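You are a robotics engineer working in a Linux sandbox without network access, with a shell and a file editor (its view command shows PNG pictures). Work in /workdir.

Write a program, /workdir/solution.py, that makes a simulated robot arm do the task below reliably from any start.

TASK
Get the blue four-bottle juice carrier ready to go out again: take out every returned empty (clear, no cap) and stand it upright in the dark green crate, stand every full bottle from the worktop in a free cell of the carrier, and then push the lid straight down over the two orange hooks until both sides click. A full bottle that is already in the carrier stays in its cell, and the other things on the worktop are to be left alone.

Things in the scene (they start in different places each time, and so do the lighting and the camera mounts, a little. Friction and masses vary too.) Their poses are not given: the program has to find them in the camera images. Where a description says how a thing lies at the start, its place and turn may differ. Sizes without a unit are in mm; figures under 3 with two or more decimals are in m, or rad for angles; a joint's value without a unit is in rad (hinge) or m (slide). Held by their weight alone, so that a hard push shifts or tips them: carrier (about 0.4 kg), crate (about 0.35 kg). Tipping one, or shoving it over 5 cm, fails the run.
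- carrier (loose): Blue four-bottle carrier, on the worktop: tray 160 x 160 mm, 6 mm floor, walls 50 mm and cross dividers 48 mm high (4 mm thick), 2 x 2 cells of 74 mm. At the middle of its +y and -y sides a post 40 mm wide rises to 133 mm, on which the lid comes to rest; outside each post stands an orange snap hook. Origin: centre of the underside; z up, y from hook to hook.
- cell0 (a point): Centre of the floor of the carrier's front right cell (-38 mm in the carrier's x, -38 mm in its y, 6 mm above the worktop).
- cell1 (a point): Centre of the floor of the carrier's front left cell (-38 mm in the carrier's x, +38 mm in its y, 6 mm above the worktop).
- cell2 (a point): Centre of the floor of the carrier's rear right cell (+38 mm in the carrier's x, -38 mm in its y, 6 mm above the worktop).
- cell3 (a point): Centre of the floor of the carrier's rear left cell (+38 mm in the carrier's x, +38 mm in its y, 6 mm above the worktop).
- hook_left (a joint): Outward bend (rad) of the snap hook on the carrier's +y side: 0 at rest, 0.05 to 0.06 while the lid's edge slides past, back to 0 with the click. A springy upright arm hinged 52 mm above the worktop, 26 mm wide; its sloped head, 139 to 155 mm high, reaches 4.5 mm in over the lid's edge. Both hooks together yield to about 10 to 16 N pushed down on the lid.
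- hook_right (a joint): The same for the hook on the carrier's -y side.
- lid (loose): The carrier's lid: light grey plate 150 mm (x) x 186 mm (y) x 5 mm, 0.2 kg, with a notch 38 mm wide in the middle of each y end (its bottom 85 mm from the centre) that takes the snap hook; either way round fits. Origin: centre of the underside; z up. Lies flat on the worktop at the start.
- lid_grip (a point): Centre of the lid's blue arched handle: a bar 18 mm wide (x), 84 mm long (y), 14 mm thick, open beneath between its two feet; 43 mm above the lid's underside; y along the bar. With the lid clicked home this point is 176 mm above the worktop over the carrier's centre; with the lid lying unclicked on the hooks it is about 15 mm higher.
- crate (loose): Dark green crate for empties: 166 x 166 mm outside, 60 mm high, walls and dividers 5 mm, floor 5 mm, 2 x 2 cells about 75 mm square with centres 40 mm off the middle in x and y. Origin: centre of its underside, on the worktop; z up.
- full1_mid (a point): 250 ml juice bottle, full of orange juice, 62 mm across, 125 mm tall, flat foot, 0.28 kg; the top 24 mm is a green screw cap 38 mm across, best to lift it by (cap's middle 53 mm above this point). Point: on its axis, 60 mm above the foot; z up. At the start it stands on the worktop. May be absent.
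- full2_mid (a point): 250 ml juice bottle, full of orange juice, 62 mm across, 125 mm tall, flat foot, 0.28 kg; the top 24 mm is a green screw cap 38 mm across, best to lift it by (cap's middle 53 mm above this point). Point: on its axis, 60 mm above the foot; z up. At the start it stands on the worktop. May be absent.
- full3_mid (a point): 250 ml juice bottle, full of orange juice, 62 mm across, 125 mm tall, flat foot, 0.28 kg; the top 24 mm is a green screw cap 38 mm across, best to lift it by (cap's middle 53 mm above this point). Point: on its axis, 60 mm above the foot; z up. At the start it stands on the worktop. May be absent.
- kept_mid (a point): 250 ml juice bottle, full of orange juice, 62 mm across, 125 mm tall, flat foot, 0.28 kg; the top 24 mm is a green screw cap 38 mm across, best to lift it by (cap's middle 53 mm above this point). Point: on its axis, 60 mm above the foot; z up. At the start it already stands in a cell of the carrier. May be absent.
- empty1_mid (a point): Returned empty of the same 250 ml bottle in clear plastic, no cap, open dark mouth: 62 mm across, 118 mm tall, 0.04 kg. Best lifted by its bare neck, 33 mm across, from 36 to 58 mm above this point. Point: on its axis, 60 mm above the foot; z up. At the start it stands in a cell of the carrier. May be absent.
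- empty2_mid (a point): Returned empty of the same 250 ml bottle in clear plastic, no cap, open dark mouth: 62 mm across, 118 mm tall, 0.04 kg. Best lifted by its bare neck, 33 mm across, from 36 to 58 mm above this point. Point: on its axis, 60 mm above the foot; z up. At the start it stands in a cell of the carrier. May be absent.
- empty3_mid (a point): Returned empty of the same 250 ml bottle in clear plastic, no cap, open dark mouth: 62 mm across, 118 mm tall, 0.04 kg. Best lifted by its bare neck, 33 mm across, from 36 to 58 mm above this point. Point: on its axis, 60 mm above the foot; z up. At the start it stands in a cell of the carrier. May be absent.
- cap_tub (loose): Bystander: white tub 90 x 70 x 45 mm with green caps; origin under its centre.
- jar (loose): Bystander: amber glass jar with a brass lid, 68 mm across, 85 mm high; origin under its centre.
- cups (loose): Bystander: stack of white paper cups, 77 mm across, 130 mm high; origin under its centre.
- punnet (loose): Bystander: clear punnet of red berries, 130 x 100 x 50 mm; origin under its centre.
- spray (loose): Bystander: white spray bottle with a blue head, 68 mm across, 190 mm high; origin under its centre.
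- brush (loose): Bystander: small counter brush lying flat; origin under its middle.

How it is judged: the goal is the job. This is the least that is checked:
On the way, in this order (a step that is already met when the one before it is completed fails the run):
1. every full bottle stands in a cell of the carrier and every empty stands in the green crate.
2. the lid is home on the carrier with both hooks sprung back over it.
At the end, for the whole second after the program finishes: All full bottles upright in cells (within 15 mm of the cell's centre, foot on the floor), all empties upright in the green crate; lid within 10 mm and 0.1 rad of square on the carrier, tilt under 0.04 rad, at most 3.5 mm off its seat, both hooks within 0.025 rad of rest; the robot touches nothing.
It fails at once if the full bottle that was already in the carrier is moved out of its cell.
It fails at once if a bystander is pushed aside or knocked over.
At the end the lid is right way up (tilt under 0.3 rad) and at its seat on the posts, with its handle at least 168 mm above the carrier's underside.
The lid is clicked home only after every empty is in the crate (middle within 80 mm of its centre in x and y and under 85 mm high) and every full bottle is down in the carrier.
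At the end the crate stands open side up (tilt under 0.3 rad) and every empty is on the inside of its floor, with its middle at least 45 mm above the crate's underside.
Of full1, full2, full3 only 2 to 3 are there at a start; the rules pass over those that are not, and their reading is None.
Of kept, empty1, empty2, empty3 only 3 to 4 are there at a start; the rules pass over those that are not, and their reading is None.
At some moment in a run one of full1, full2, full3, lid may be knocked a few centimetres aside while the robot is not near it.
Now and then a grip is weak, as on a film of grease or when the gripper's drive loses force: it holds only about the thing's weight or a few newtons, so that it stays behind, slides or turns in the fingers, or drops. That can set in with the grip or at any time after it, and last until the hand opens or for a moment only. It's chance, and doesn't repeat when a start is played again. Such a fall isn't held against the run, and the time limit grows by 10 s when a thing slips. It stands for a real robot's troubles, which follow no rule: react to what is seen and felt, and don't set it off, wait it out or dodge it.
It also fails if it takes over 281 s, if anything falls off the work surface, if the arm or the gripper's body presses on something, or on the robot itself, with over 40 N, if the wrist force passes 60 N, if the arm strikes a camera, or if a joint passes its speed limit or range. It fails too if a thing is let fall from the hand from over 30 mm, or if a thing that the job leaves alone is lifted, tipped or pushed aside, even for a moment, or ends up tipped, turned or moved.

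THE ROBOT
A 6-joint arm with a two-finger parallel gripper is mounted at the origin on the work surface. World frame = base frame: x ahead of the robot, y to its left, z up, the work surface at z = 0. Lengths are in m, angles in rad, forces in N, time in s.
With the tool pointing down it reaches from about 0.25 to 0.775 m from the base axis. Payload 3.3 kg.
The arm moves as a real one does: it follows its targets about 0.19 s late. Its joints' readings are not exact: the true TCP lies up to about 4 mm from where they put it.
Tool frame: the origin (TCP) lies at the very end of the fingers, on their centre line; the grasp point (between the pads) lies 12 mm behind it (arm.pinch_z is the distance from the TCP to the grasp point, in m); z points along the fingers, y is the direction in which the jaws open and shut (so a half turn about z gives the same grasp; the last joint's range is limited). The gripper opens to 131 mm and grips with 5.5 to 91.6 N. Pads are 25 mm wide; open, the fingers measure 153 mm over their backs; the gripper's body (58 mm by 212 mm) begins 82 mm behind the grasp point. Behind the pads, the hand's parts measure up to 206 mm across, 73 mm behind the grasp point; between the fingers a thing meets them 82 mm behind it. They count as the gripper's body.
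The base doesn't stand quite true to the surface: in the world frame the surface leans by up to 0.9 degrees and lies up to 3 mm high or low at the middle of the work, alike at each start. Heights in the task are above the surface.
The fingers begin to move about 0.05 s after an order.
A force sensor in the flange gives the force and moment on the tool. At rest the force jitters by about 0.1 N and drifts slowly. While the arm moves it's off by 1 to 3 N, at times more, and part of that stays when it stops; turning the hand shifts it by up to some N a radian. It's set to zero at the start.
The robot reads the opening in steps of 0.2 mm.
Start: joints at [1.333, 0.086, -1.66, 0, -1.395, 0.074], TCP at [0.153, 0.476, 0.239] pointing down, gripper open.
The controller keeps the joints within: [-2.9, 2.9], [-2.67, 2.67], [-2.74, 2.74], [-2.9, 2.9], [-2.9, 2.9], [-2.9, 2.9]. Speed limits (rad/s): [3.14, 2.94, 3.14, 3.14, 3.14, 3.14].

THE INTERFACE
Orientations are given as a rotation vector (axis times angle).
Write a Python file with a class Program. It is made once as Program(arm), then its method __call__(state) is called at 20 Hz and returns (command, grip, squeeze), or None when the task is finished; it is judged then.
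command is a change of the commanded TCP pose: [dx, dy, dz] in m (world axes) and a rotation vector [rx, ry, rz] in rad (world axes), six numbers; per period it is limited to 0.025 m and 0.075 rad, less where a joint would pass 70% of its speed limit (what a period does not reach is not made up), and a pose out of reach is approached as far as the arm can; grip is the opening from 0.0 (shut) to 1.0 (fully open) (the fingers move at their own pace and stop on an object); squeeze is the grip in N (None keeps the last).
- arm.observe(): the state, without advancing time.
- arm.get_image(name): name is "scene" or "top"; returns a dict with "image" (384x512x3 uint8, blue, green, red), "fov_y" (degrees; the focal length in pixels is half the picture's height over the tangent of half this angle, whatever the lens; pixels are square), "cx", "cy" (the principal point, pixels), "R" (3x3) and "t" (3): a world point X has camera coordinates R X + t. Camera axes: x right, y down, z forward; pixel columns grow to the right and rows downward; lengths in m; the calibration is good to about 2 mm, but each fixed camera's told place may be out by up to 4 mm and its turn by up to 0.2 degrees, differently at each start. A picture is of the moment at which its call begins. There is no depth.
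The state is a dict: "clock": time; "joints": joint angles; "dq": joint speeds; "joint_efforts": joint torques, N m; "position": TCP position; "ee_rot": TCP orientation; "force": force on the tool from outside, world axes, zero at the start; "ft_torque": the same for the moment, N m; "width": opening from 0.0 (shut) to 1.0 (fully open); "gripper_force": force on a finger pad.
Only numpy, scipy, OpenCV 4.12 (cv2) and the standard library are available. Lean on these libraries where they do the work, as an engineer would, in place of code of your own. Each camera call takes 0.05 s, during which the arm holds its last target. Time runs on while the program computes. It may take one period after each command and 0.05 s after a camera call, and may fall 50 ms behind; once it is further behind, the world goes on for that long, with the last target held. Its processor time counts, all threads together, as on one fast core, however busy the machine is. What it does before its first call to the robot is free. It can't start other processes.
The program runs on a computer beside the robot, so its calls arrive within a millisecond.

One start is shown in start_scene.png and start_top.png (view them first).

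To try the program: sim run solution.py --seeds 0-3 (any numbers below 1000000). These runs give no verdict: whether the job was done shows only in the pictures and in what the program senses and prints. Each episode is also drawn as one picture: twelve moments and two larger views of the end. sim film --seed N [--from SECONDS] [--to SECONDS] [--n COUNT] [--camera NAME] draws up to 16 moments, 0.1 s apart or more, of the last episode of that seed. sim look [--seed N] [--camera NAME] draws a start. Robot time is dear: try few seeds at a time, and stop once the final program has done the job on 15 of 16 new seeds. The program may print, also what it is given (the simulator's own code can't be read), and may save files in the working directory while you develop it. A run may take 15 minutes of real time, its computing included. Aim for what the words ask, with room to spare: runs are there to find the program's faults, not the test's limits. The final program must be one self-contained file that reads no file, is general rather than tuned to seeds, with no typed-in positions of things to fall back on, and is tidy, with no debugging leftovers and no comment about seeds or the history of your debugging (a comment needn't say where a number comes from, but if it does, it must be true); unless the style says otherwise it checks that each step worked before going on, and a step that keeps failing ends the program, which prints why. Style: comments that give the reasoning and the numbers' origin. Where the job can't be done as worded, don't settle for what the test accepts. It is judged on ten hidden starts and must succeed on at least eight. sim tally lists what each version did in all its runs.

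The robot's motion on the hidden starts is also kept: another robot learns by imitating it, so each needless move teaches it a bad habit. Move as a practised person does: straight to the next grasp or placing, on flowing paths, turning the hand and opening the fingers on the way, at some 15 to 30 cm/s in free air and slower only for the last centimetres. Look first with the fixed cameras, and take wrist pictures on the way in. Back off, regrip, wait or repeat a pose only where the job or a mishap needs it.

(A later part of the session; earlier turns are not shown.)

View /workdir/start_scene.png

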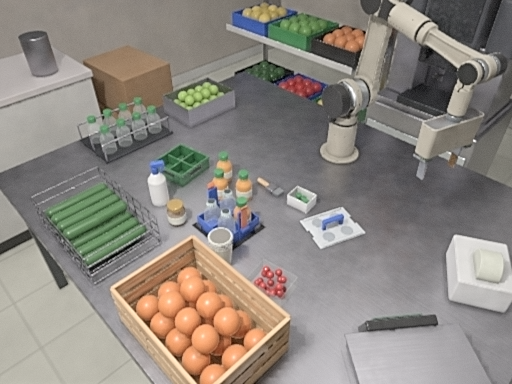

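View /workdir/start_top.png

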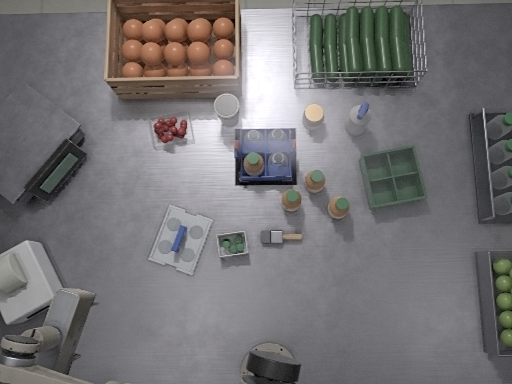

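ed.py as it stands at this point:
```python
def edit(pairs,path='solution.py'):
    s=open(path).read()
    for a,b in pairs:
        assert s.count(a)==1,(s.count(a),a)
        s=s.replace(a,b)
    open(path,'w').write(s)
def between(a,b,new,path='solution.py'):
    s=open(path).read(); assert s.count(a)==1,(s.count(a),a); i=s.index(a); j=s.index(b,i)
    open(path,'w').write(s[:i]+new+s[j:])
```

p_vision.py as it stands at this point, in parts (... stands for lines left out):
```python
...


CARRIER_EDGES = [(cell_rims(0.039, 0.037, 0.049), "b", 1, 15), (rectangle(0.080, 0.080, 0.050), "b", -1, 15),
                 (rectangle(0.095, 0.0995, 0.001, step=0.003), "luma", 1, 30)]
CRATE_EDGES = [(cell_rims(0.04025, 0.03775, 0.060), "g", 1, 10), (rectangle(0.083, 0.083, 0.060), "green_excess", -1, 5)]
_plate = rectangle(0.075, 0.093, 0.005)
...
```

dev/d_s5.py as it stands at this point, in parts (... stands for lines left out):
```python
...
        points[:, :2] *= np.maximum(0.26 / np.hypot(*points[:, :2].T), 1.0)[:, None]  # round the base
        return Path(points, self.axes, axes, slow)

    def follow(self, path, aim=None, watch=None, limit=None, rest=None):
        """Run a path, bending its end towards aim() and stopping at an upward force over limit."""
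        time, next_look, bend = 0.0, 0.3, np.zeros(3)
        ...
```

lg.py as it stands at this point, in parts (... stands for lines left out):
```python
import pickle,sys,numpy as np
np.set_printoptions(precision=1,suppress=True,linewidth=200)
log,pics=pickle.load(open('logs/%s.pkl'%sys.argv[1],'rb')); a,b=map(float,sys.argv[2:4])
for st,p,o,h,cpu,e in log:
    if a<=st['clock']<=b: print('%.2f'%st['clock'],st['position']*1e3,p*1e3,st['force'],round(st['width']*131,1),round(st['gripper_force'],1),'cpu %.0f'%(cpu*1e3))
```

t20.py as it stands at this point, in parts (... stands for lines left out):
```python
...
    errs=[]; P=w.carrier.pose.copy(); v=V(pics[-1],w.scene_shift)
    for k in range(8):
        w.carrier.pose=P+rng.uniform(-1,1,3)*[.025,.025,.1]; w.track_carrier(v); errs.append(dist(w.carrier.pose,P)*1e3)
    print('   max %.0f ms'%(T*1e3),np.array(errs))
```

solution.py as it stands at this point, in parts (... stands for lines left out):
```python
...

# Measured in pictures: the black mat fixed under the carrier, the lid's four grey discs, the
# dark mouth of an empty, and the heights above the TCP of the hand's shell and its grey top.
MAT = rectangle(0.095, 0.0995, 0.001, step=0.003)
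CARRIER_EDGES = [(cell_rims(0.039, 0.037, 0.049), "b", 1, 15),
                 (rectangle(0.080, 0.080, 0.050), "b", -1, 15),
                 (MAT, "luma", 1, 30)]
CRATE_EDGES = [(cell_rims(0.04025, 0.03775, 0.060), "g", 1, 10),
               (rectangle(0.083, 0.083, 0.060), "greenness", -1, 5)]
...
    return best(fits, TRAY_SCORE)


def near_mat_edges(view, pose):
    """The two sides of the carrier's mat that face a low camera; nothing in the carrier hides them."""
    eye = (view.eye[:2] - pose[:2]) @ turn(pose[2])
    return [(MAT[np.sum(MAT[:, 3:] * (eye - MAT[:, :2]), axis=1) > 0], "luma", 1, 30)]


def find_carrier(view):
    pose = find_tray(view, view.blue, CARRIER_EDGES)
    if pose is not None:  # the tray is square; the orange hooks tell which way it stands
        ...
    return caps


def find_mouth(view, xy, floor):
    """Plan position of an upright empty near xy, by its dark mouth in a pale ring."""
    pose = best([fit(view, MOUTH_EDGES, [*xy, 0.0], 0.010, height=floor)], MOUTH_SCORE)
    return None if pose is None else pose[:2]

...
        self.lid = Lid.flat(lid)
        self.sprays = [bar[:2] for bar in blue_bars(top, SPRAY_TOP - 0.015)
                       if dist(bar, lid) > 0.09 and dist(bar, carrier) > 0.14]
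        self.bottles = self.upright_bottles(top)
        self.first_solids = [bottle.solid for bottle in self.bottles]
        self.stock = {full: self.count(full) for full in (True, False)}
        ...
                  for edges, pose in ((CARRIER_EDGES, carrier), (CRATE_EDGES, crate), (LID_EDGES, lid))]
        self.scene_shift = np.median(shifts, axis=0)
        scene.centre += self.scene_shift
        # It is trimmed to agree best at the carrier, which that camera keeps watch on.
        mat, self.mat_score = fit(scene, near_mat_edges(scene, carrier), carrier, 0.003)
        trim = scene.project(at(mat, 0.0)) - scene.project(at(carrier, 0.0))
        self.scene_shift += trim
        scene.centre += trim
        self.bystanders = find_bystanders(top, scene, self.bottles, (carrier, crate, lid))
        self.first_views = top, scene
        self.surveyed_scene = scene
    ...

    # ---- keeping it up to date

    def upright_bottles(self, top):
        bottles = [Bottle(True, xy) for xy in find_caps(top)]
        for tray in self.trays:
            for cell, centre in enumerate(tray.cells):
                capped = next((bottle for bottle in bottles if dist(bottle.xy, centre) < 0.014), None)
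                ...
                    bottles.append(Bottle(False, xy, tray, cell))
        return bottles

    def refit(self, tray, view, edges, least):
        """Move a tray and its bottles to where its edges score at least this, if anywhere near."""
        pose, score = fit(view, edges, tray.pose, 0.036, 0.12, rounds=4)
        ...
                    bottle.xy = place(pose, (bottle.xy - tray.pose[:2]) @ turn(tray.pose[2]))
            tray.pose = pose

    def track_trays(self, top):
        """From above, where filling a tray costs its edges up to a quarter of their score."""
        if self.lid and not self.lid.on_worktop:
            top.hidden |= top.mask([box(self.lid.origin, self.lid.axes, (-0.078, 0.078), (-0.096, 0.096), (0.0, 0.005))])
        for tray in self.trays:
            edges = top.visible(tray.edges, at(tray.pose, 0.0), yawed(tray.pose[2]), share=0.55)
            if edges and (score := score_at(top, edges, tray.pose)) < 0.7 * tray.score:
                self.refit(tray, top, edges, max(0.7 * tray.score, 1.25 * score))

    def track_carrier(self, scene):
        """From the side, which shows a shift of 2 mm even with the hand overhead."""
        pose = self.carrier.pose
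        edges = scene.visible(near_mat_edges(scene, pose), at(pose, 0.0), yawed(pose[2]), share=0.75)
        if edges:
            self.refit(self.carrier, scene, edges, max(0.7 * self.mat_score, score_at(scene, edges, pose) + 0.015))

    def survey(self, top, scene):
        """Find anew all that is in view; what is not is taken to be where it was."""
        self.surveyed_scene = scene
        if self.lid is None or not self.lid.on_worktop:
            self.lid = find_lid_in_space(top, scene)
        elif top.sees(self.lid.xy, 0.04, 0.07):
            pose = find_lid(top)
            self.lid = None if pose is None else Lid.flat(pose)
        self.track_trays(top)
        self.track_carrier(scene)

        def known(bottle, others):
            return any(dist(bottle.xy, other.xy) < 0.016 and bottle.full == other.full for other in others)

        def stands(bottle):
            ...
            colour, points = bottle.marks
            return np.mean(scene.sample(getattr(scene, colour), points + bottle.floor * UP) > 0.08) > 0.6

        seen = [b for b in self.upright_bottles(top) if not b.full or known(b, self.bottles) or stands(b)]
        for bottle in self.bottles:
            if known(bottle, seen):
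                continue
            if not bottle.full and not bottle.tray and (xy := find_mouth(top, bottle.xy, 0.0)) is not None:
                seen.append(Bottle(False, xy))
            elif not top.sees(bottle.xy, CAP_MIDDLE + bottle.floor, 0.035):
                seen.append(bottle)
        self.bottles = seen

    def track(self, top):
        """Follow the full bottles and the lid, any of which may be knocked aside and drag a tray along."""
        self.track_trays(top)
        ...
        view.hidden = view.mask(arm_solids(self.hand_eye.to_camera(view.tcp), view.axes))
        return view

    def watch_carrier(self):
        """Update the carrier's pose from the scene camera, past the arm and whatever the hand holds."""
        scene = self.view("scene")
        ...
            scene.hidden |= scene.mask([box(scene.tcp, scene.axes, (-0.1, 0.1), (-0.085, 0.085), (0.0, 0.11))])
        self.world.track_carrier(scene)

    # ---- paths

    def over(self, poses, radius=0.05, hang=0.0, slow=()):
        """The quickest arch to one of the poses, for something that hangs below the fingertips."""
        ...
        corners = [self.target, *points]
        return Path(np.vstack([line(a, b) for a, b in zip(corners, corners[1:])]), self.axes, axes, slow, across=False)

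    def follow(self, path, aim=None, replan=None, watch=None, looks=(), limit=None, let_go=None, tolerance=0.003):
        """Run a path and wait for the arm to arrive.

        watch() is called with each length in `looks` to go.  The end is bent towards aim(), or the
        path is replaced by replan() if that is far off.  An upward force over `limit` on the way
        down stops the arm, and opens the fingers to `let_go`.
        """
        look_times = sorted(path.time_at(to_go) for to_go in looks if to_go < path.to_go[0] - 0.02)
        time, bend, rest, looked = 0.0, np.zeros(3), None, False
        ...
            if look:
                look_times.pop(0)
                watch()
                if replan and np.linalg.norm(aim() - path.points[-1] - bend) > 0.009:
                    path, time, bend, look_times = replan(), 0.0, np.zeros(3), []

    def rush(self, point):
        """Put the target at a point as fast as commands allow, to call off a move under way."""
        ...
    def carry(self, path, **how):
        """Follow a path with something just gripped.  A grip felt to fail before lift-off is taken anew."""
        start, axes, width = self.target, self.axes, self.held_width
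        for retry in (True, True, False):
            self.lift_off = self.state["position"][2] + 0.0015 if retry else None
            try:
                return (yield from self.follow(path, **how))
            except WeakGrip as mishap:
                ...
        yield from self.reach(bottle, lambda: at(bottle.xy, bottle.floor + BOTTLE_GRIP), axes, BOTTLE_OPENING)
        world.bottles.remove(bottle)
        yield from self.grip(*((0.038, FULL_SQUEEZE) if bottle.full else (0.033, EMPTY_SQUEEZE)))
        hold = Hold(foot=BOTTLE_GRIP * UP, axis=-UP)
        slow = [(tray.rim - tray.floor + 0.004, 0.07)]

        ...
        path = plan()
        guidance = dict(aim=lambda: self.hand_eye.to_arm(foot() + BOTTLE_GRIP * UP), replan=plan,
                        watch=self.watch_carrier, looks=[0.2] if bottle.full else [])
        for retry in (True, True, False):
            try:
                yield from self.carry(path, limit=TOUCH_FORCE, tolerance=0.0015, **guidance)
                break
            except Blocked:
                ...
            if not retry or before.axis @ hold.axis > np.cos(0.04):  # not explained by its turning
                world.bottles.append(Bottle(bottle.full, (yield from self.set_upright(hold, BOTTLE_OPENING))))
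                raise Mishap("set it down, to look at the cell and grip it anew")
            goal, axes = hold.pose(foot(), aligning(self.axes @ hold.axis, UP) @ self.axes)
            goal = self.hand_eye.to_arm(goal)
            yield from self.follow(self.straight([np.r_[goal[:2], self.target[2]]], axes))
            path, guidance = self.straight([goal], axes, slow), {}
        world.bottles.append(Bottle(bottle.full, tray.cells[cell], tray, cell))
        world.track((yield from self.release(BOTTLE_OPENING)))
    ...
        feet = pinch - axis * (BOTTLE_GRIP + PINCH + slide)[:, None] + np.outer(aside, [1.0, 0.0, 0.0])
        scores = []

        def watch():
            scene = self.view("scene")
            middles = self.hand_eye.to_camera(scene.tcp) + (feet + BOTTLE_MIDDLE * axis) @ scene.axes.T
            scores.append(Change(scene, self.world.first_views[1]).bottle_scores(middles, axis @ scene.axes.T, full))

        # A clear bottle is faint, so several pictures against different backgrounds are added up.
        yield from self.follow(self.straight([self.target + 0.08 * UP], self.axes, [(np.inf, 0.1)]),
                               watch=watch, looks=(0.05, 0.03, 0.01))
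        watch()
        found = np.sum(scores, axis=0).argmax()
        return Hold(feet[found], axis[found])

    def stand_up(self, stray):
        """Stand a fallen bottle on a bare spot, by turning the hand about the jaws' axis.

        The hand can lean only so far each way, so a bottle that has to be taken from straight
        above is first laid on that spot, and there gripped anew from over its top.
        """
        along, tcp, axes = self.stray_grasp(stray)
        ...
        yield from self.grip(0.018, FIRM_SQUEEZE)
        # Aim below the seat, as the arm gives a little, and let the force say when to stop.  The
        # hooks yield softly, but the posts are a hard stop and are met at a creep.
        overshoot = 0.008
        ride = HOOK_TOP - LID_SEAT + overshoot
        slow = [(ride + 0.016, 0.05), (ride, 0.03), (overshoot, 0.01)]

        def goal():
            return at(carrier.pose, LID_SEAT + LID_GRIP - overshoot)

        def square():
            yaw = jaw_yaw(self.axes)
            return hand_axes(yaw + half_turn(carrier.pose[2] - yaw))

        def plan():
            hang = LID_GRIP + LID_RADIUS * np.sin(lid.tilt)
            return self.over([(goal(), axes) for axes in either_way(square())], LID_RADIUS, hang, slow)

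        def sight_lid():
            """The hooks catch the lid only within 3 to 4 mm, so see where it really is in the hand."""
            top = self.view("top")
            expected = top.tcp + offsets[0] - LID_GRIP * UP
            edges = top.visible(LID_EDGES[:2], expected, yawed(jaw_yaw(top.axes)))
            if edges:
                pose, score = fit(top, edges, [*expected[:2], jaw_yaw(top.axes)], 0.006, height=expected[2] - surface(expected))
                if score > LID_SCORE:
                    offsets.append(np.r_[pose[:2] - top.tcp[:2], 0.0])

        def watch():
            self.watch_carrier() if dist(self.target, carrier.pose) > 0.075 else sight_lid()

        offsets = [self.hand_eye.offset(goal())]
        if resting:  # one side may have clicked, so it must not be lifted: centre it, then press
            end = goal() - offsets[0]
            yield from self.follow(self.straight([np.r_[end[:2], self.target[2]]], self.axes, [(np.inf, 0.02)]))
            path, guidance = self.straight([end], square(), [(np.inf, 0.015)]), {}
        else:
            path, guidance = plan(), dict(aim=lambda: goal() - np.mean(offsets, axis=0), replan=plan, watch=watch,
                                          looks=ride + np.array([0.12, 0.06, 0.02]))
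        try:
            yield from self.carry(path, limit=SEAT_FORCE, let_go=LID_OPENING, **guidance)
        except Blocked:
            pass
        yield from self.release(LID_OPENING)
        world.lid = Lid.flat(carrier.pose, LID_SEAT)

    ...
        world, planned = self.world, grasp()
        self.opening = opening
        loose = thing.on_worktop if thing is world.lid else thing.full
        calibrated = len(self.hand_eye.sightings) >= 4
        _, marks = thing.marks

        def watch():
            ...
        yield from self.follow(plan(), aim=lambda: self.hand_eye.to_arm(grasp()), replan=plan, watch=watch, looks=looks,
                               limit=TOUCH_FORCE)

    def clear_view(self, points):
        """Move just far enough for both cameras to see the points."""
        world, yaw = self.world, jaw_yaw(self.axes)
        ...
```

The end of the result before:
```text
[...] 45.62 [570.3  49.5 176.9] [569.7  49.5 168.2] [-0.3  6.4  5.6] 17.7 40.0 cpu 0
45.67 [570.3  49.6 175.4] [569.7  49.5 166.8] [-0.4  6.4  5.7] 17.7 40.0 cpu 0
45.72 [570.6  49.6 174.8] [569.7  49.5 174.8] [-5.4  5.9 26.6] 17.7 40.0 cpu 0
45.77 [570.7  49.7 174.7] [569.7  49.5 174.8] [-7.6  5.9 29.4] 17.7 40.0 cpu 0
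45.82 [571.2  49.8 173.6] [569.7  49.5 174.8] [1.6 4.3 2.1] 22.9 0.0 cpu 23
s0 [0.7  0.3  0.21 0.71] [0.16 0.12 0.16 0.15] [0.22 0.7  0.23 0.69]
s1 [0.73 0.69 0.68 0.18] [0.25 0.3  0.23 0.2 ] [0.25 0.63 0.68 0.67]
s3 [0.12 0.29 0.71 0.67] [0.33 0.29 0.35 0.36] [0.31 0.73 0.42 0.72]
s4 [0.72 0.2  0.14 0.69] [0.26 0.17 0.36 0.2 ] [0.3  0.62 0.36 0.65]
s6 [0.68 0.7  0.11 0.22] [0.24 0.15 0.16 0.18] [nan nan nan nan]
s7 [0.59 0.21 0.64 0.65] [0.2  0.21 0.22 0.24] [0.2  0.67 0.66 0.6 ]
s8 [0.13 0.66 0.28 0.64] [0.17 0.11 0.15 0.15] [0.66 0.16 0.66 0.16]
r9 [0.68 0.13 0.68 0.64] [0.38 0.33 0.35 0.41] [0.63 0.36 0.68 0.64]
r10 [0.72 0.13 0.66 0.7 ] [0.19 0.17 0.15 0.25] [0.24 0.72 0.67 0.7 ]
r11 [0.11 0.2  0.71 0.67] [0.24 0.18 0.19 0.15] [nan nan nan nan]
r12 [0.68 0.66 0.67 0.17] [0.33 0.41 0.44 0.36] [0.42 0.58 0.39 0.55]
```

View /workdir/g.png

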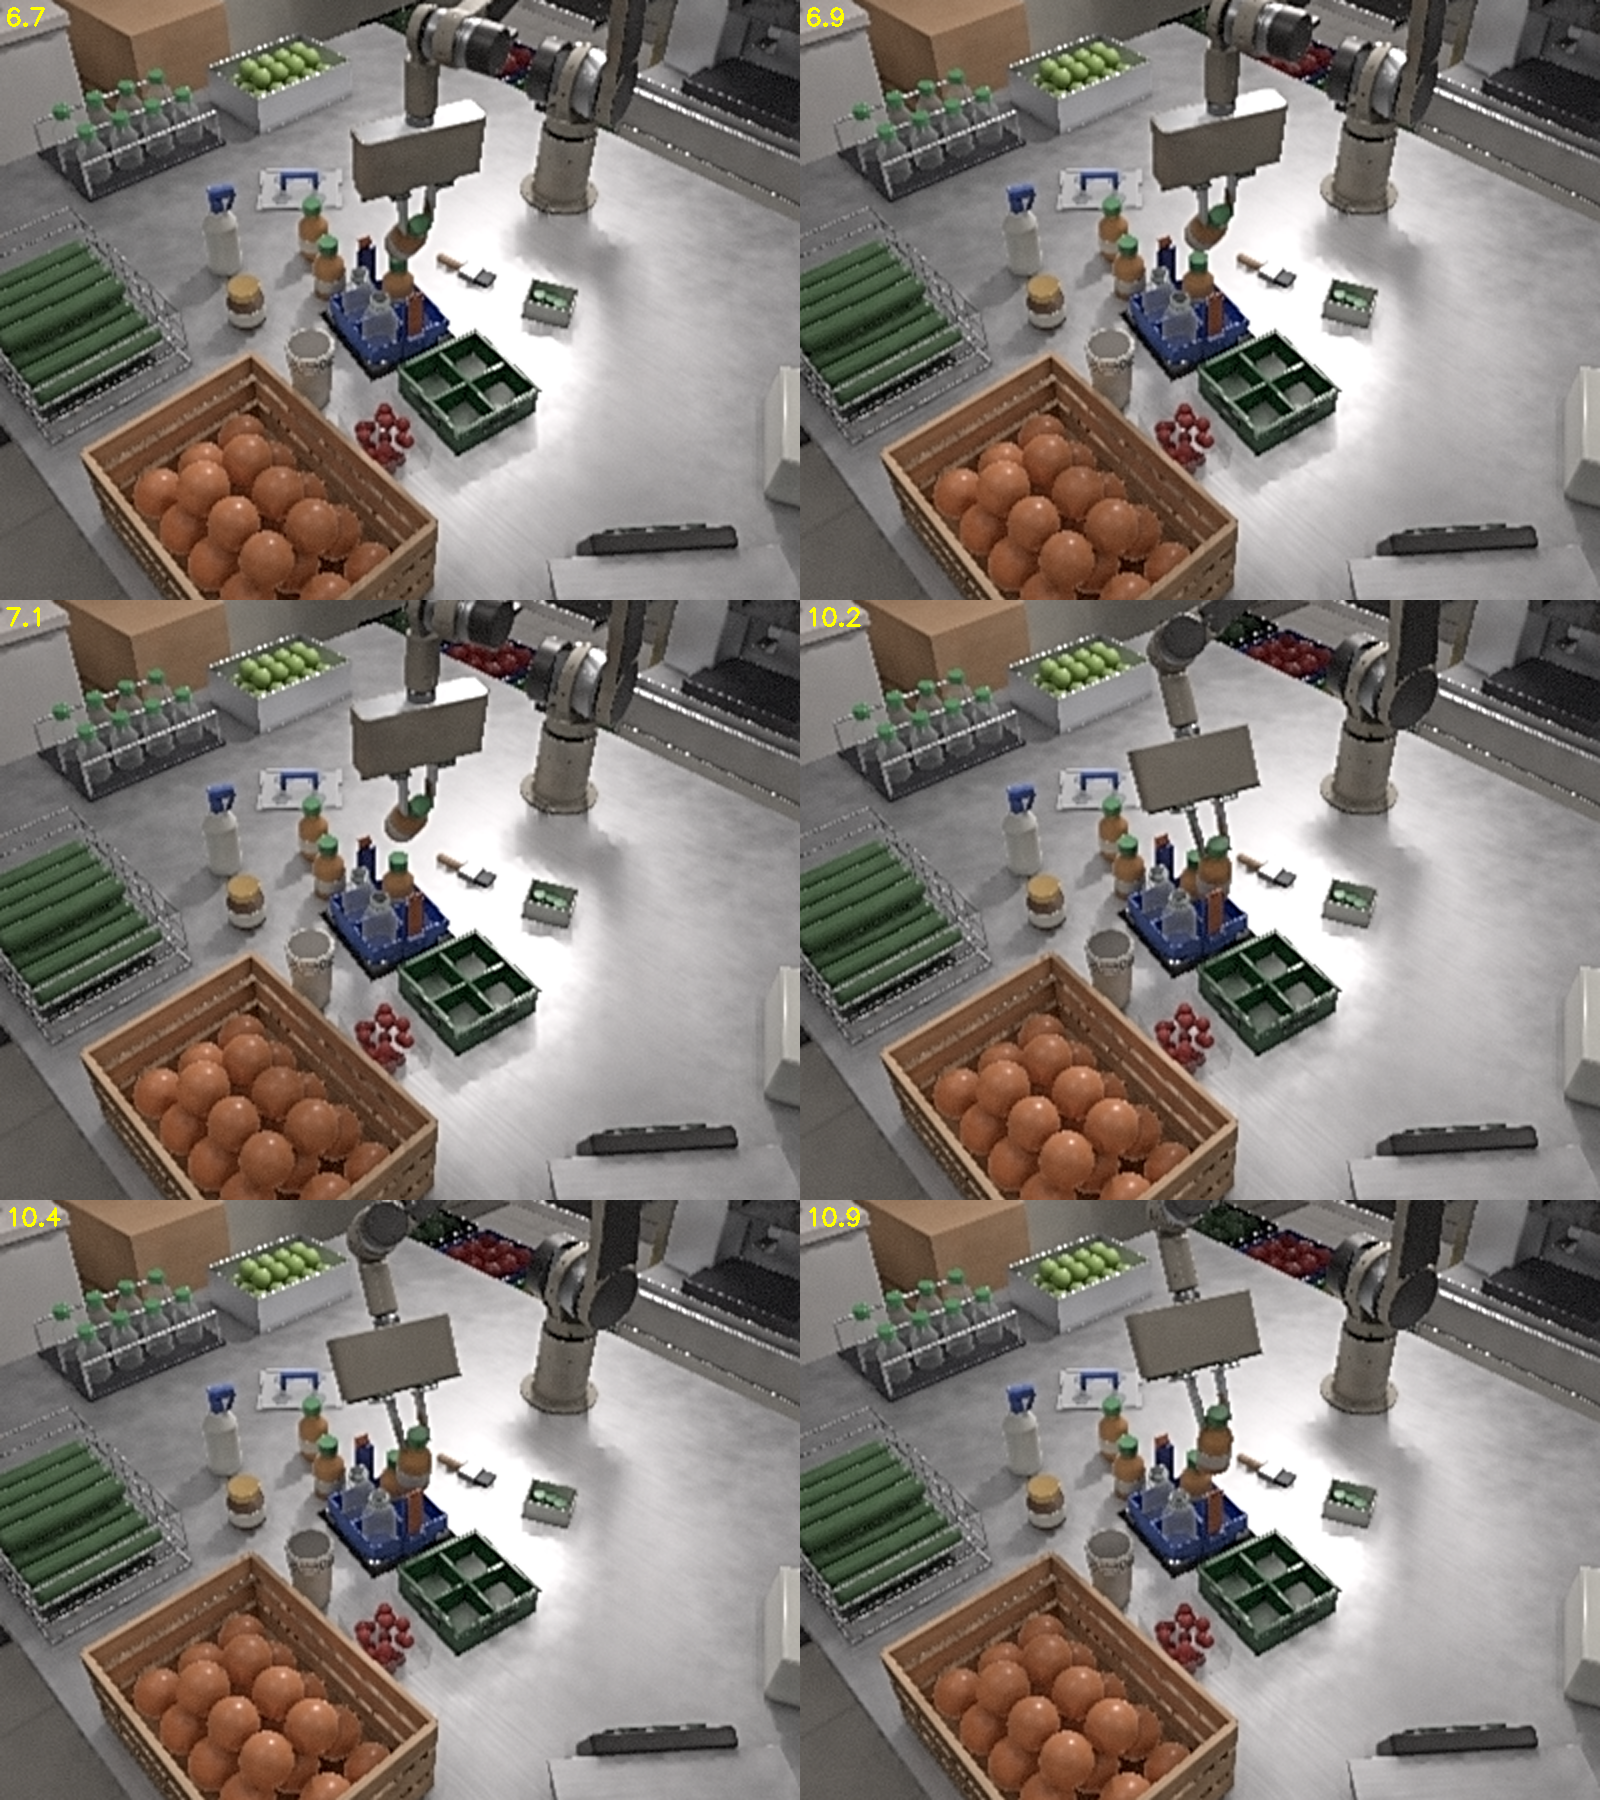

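```bash
cd /workdir && python - <<'E'
from ed import *
between('def near_mat_edges','def find_carrier','')
between('        # It is trimmed to agree','        self.bystanders =','')
between('    def watch_carrier(','    # ---- paths\n','')
between('    def refit(self','    def survey(','''    def track_trays(self, top):
        """Move each tray, with its bottles, to where its edges fit clearly better, if anywhere near."""
        if self.lid and not self.lid.on_worktop:
            top.hidden |= top.mask([box(self.lid.origin, self.lid.axes, (-0.078, 0.078), (-0.096, 0.096), (0.0, 0.005))])
        for tray in self.trays:
            edges = top.visible(tray.edges, at(tray.pose, 0.0), yawed(tray.pose[2]), share=0.55)
            if not edges:
                continue
            # Filling a tray costs its edges up to a quarter of their score; a shift of 3 mm, a sixth more.
            stay = score_at(top, edges, tray.pose)
            if stay > 0.92 * tray.score:
                continue
            pose, score = fit(top, edges, tray.pose, *((0.005, 0.03) if stay > 0.6 * tray.score else (0.036, 0.12)))
            if score > max(0.6 * tray.score, 1.1 * stay):
                for bottle in self.bottles:
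                    if bottle.tray is tray:
                        bottle.xy = place(pose, (bottle.xy - tray.pose[:2]) @ turn(tray.pose[2]))
                tray.pose = pose

''')
edit([
('''MAT = rectangle(0.095, 0.0995, 0.001, step=0.003)
''',''),('(MAT, "luma", 1, 30)]','(rectangle(0.095, 0.0995, 0.001, step=0.003), "luma", 1, 30)]'),
('        self.track_carrier(scene)\n',''),
('''def find_mouth(view, xy, floor):
    """Plan position of an upright empty near xy, by its dark mouth in a pale ring."""
    pose = best([fit(view, MOUTH_EDGES, [*xy, 0.0], 0.010, height=floor)], MOUTH_SCORE)''','''def find_mouth(view, xy, floor, expected=False):
    """Plan position of an upright empty near xy, by its dark mouth in a pale ring.

    Light falling into the mouth can make it faint, so less is asked of one that is expected.
    """
    pose = best([fit(view, MOUTH_EDGES, [*xy, 0.0], 0.010, height=floor)], MOUTH_SCORE - 0.17 * expected)'''),
('self.bottles = self.upright_bottles(top)','self.bottles = self.upright_bottles(top, [self.carrier])'),
('''    def upright_bottles(self, top):
        bottles = [Bottle(True, xy) for xy in find_caps(top)]
        for tray in self.trays:''','''    def upright_bottles(self, top, trays):
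        bottles = [Bottle(True, xy) for xy in find_caps(top)]
        for tray in trays:'''),
('self.upright_bottles(top) if','self.upright_bottles(top, self.trays) if'),
('''            if not bottle.full and not bottle.tray and (xy := find_mouth(top, bottle.xy, 0.0)) is not None:
                seen.append(Bottle(False, xy))
            elif not top.sees(bottle.xy, CAP_MIDDLE + bottle.floor, 0.035):
                seen.append(bottle)
''','''            if not top.sees(bottle.xy, CAP_MIDDLE + bottle.floor, 0.035):
                seen.append(bottle)
            elif not bottle.full and (xy := find_mouth(top, bottle.xy, bottle.floor, expected=True)) is not None:
                seen.append(Bottle(False, xy, bottle.tray, bottle.cell))
'''),
('''            return any(dist(bottle.xy, other.xy) < 0.016 and''','''            return any(dist(bottle.xy, other.xy) < 0.025 and'''),
('''    def follow(self, path, aim=None, replan=None, watch''','''    def follow(self, path, aim=None, watch'''),
('''        watch() is called with each length in `looks` to go.  The end is bent towards aim(), or the
        path is replaced by replan() if that is far off.  An upward force over `limit` on the way
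        down stops the arm, and opens the fingers to `let_go`.
''','''        The end is bent towards aim(); watch() is called with each length in `looks` to go.  An
        upward force over `limit` on the way down stops the arm, and opens the fingers to `let_go`.
'''),
('''                if replan and np.linalg.norm(aim() - path.points[-1] - bend) > 0.009:
                    path, time, bend, look_times = replan(), 0.0, np.zeros(3), []
''',''),
('''            path, guidance = self.straight([goal], axes, slow), {}''','''            path = self.straight([goal], axes, slow)'''),
('''hold.pose(foot(), aligning''','''hold.pose(foot, aligning'''),
(', tolerance=0.0015, **guidance)',', tolerance=0.0015)'),
])
between('        hold = Hold(foot=BOTTLE_GRIP * UP','        for retry in (True, True, False):\n            try:\n                yield from self.carry(path, limit=TOUCH','''        foot = at(tray.cells[cell], tray.floor + 0.001)
        hold = Hold(foot=BOTTLE_GRIP * UP, axis=-UP)
        slow = [(tray.rim - tray.floor + 0.004, 0.07)]
        poses = [hold.pose(foot, axes) for axes in either_way(self.roomy_axes(bottle, foot))]
        path = self.over(poses, BOTTLE_RADIUS, BOTTLE_GRIP, slow)
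''')
between('        overshoot = 0.008\n','        yield from self.release(LID_OPENING)','''        overshoot = 0.008
        goal = at(carrier.pose, LID_SEAT + LID_GRIP - overshoot)
        ride = HOOK_TOP - LID_SEAT + overshoot
        slow = [(ride + 0.016, 0.05), (ride, 0.03), (overshoot, 0.01)]
        yaw = jaw_yaw(self.axes)
        axes = hand_axes(yaw + half_turn(carrier.pose[2] - yaw))
        offsets = [self.hand_eye.offset(goal)]

        def watch():
            """The hooks catch the lid only within 3 to 4 mm, so see where it really is in the hand."""
            top = self.view("top")
            expected = top.tcp + offsets[0] - LID_GRIP * UP
            edges = top.visible(LID_EDGES[:2], expected, yawed(jaw_yaw(top.axes)))
            if edges:
                pose, score = fit(top, edges, [*expected[:2], jaw_yaw(top.axes)], 0.006, height=expected[2] - surface(expected))
                if score > LID_SCORE:
                    offsets.append(np.r_[pose[:2] - top.tcp[:2], 0.0])

        if resting:
            # One side may have clicked, so it must not be lifted.  Slide the plate to the middle,
            # and 1.5 mm further from a raised end, which may be caught on top of its hook.
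            shift = np.r_[carrier.pose[:2] - lid.xy, 0.0] - 0.0015 * np.sign(lid.axes[2, 1]) * lid.axes[:, 1] * (lid.tilt > 0.06)
            centred = self.target + shift
            yield from self.follow(self.straight([centred], self.axes, [(np.inf, 0.02)]))
            end = np.r_[(centred - LID_GRIP * lid.axes[:, 2])[:2], goal[2]]
            path, guidance = self.straight([end], axes, [(np.inf, 0.012)]), {}
        else:
            hang = LID_GRIP + LID_RADIUS * np.sin(lid.tilt)
            path = self.over([(goal, way) for way in either_way(axes)], LID_RADIUS, hang, slow)
            guidance = dict(aim=lambda: goal - np.mean(offsets, axis=0), watch=watch, looks=(ride + 0.06, ride + 0.02))
        try:
            yield from self.carry(path, limit=SEAT_FORCE, let_go=LID_OPENING, **guidance)
        except Blocked:
            pass
''')
between('        def watch():\n            top = world.first_views[0]','    def clear_view(','''        def watch():
            top = world.first_views[0]
            covered = top.sample(top.mask(arm_solids(self.state["position"], self.axes)), marks).any()
            if loose and covered:
                moved = world.has_left(thing, self.view("scene"))
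            else:
                world.track(self.view("top"))
                moved = dist(grasp(), planned) > 0.008
            if moved:
                raise Mishap("the thing to pick up has been moved", grasp())

        path = self.over([(planned, way) for way in either_way(axes)], slow=[(0.02, 0.09)])
        # Pictures make the motion ripple, so they are taken only while they are of use.
        looks = np.arange(0.055, 1.0 if len(self.hand_eye.sightings) < 4 else 0.3 if loose else 0.0, 0.075)
        yield from self.follow(path, aim=lambda: self.hand_eye.to_arm(grasp()), watch=watch, looks=looks, limit=TOUCH_FORCE)

''')
edit([('        calibrated = len(self.hand_eye.sightings) >= 4\n','')])
E
cat > t20.py <<'E'
from solution import *
import pickle,sys,time
np.set_printoptions(precision=1,suppress=True,linewidth=200)
def V(p,shift=(0,0)):
    v=View(p[2],shift); v.hidden=v.mask(arm_solids(p[1]['position'],rotation(p[1]['ee_rot']))); return v
for t in sys.argv[1:]:
    log,pics=pickle.load(open('logs/%s.pkl'%t,'rb')); w=World(V(pics[0]),V(pics[1])); P=w.carrier.pose.copy(); Q=w.crate.pose.copy(); T=0; print(t)
    end=min([l[0]['clock'] for l in log if l[3]==.018]+[999])
    for p in pics[2:]:
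        if p[0]!='top' or p[1]['clock']>end: continue
        v=V(p); a,b=w.carrier.pose.copy(),w.crate.pose.copy(); t0=time.time()
        w.track_trays(v); T=max(T,time.time()-t0)
        if (a!=w.carrier.pose).any() or (b!=w.crate.pose).any(): print('  ','%.1f'%p[1]['clock'],(w.carrier.pose-P)*1e3,(w.crate.pose-Q)*1e3)
    e=V(pics[-2]); print('   max %.0f ms'%(T*1e3))
E
python t20.py s0 s1 s3 s4 s6 s7 s8 s9 r0 r3 r4 r6 r9 r10 r11 r12; python lg.py r1 44.6 45.6; python - <<'E'
import pickle,numpy as np
from solution import *
log,pics=pickle.load(open('logs/r1.pkl','rb'))
for l in log:
    if 45.4<l[0]['clock']<45.5: print(rotation(l[0]['ee_rot']).round(2),l[2])
E
```

```text
s0
   max 54 ms
s1
   41.6 [-2.4  2.8 12.2] [0. 0. 0.]
   max 33 ms
s3
   max 33 ms
s4
   max 31 ms
s6
   24.4 [ 0.1  3.8 -1.1] [0. 0. 0.]
   max 28 ms
s7
   32.7 [-8.  -3.6 -8.9] [0. 0. 0.]
   max 51 ms
s8
   max 24 ms
s9
   max 9 ms
r0
   52.3 [ -7.2   0.8 -44.4] [0. 0. 0.]
   max 72 ms
r3
   13.2 [-3.6  2.8  4.4] [0. 0. 0.]
   max 36 ms
r4
   max 23 ms
r6
   6.7 [ 0.7  3.9 -5.6] [0. 0. 0.]
   24.5 [  2.3  11.9 -72.2] [0. 0. 0.]
   max 37 ms
r9
   max 19 ms
r10
   21.6 [ 5.6 -2.  35.6] [0. 0. 0.]
   31.8 [ 3.  -1.  58.9] [0. 0. 0.]
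   max 32 ms
r11
   19.3 [ -4.8 -10.8  66.7] [0. 0. 0.]
   max 71 ms
r12
   26.7 [ 2.  -6.4 17.8] [0. 0. 0.]
   max 40 ms
44.64 [671.1 -17.7  92.8] [670.8 -17.9  84. ] [ 2.7  4.1 -0.3] 84.1 0.0 cpu 0
44.69 [671.  -17.7  90.5] [670.8 -17.9  82.7] [ 1.8  3.5 -1.2] 84.1 0.0 cpu 0
44.74 [671.  -17.7  88.6] [670.8 -17.9  81.5] [ 2.1  3.8 -0.6] 84.1 0.0 cpu 0
44.79 [671.  -17.8  87. ] [670.8 -17.9  80.2] [2.7 3.7 0.2] 84.1 0.0 cpu 0
44.84 [671.  -17.8  85.6] [670.8 -17.9  79. ] [2.9 3.3 0.1] 84.1 0.0 cpu 0
44.89 [671.1 -17.8  84.3] [670.8 -17.9  77.7] [2.7 2.7 0.9] 84.1 0.0 cpu 0
44.94 [671.1 -17.8  83. ] [670.8 -17.9  76.5] [2.6 3.4 0.7] 84.1 0.0 cpu 0
44.99 [671.1 -17.8  81.7] [670.8 -17.9  75.2] [2.2 2.9 0.3] 84.1 0.0 cpu 0
45.04 [671.1 -17.8  80.4] [670.8 -17.9  74. ] [2.5 3.9 0.1] 84.1 0.0 cpu 0
45.09 [671.  -17.8  79.1] [670.8 -17.9  72.7] [1.6 3.6 0.1] 84.1 0.0 cpu 0
45.14 [671.  -17.8  77.8] [670.8 -17.9  71.5] [2.  3.7 0.9] 84.1 0.0 cpu 1
45.19 [671.  -17.8  76.5] [670.8 -17.9  70.2] [2.  4.2 0.5] 84.1 0.0 cpu 0
45.24 [671.  -17.8  75.2] [670.8 -17.9  69. ] [1.5 3.9 0.7] 84.1 0.0 cpu 0
45.29 [671.  -17.8  73.9] [670.8 -17.9  67.7] [2.8 4.4 0.9] 84.1 0.0 cpu 0
45.34 [671.  -17.8  72.7] [670.8 -17.9  66.5] [2.9 3.9 0.6] 84.1 0.0 cpu 0
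45.39 [671.  -17.8  71.4] [670.8 -17.9  65.2] [3.2 4.  0.8] 84.1 0.0 cpu 0
45.44 [671.  -17.8  70.2] [670.8 -17.9  64. ] [2.2 3.9 3.2] 84.1 1.4 cpu 0
45.49 [671.  -17.9  69.4] [670.8 -17.9  69.4] [ 1.3  3.8 11.8] 84.1 5.7 cpu 0
45.54 [671.3 -17.9  69.1] [670.8 -17.9  69.7] [ 0.   3.9 15.8] 84.1 7.5 cpu 67
45.59 [671.3 -17.9  69. ] [670.8 -17.9  70.6] [-0.2  4.  15.6] 84.1 7.3 cpu 0
[[-0.43  0.9  -0.  ]
 [ 0.9   0.43  0.  ]
 [ 0.   -0.   -1.  ]] 0.084
[[-0.43  0.9  -0.  ]
 [ 0.9   0.43  0.  ]
 [ 0.   -0.   -1.  ]] 0.084
```

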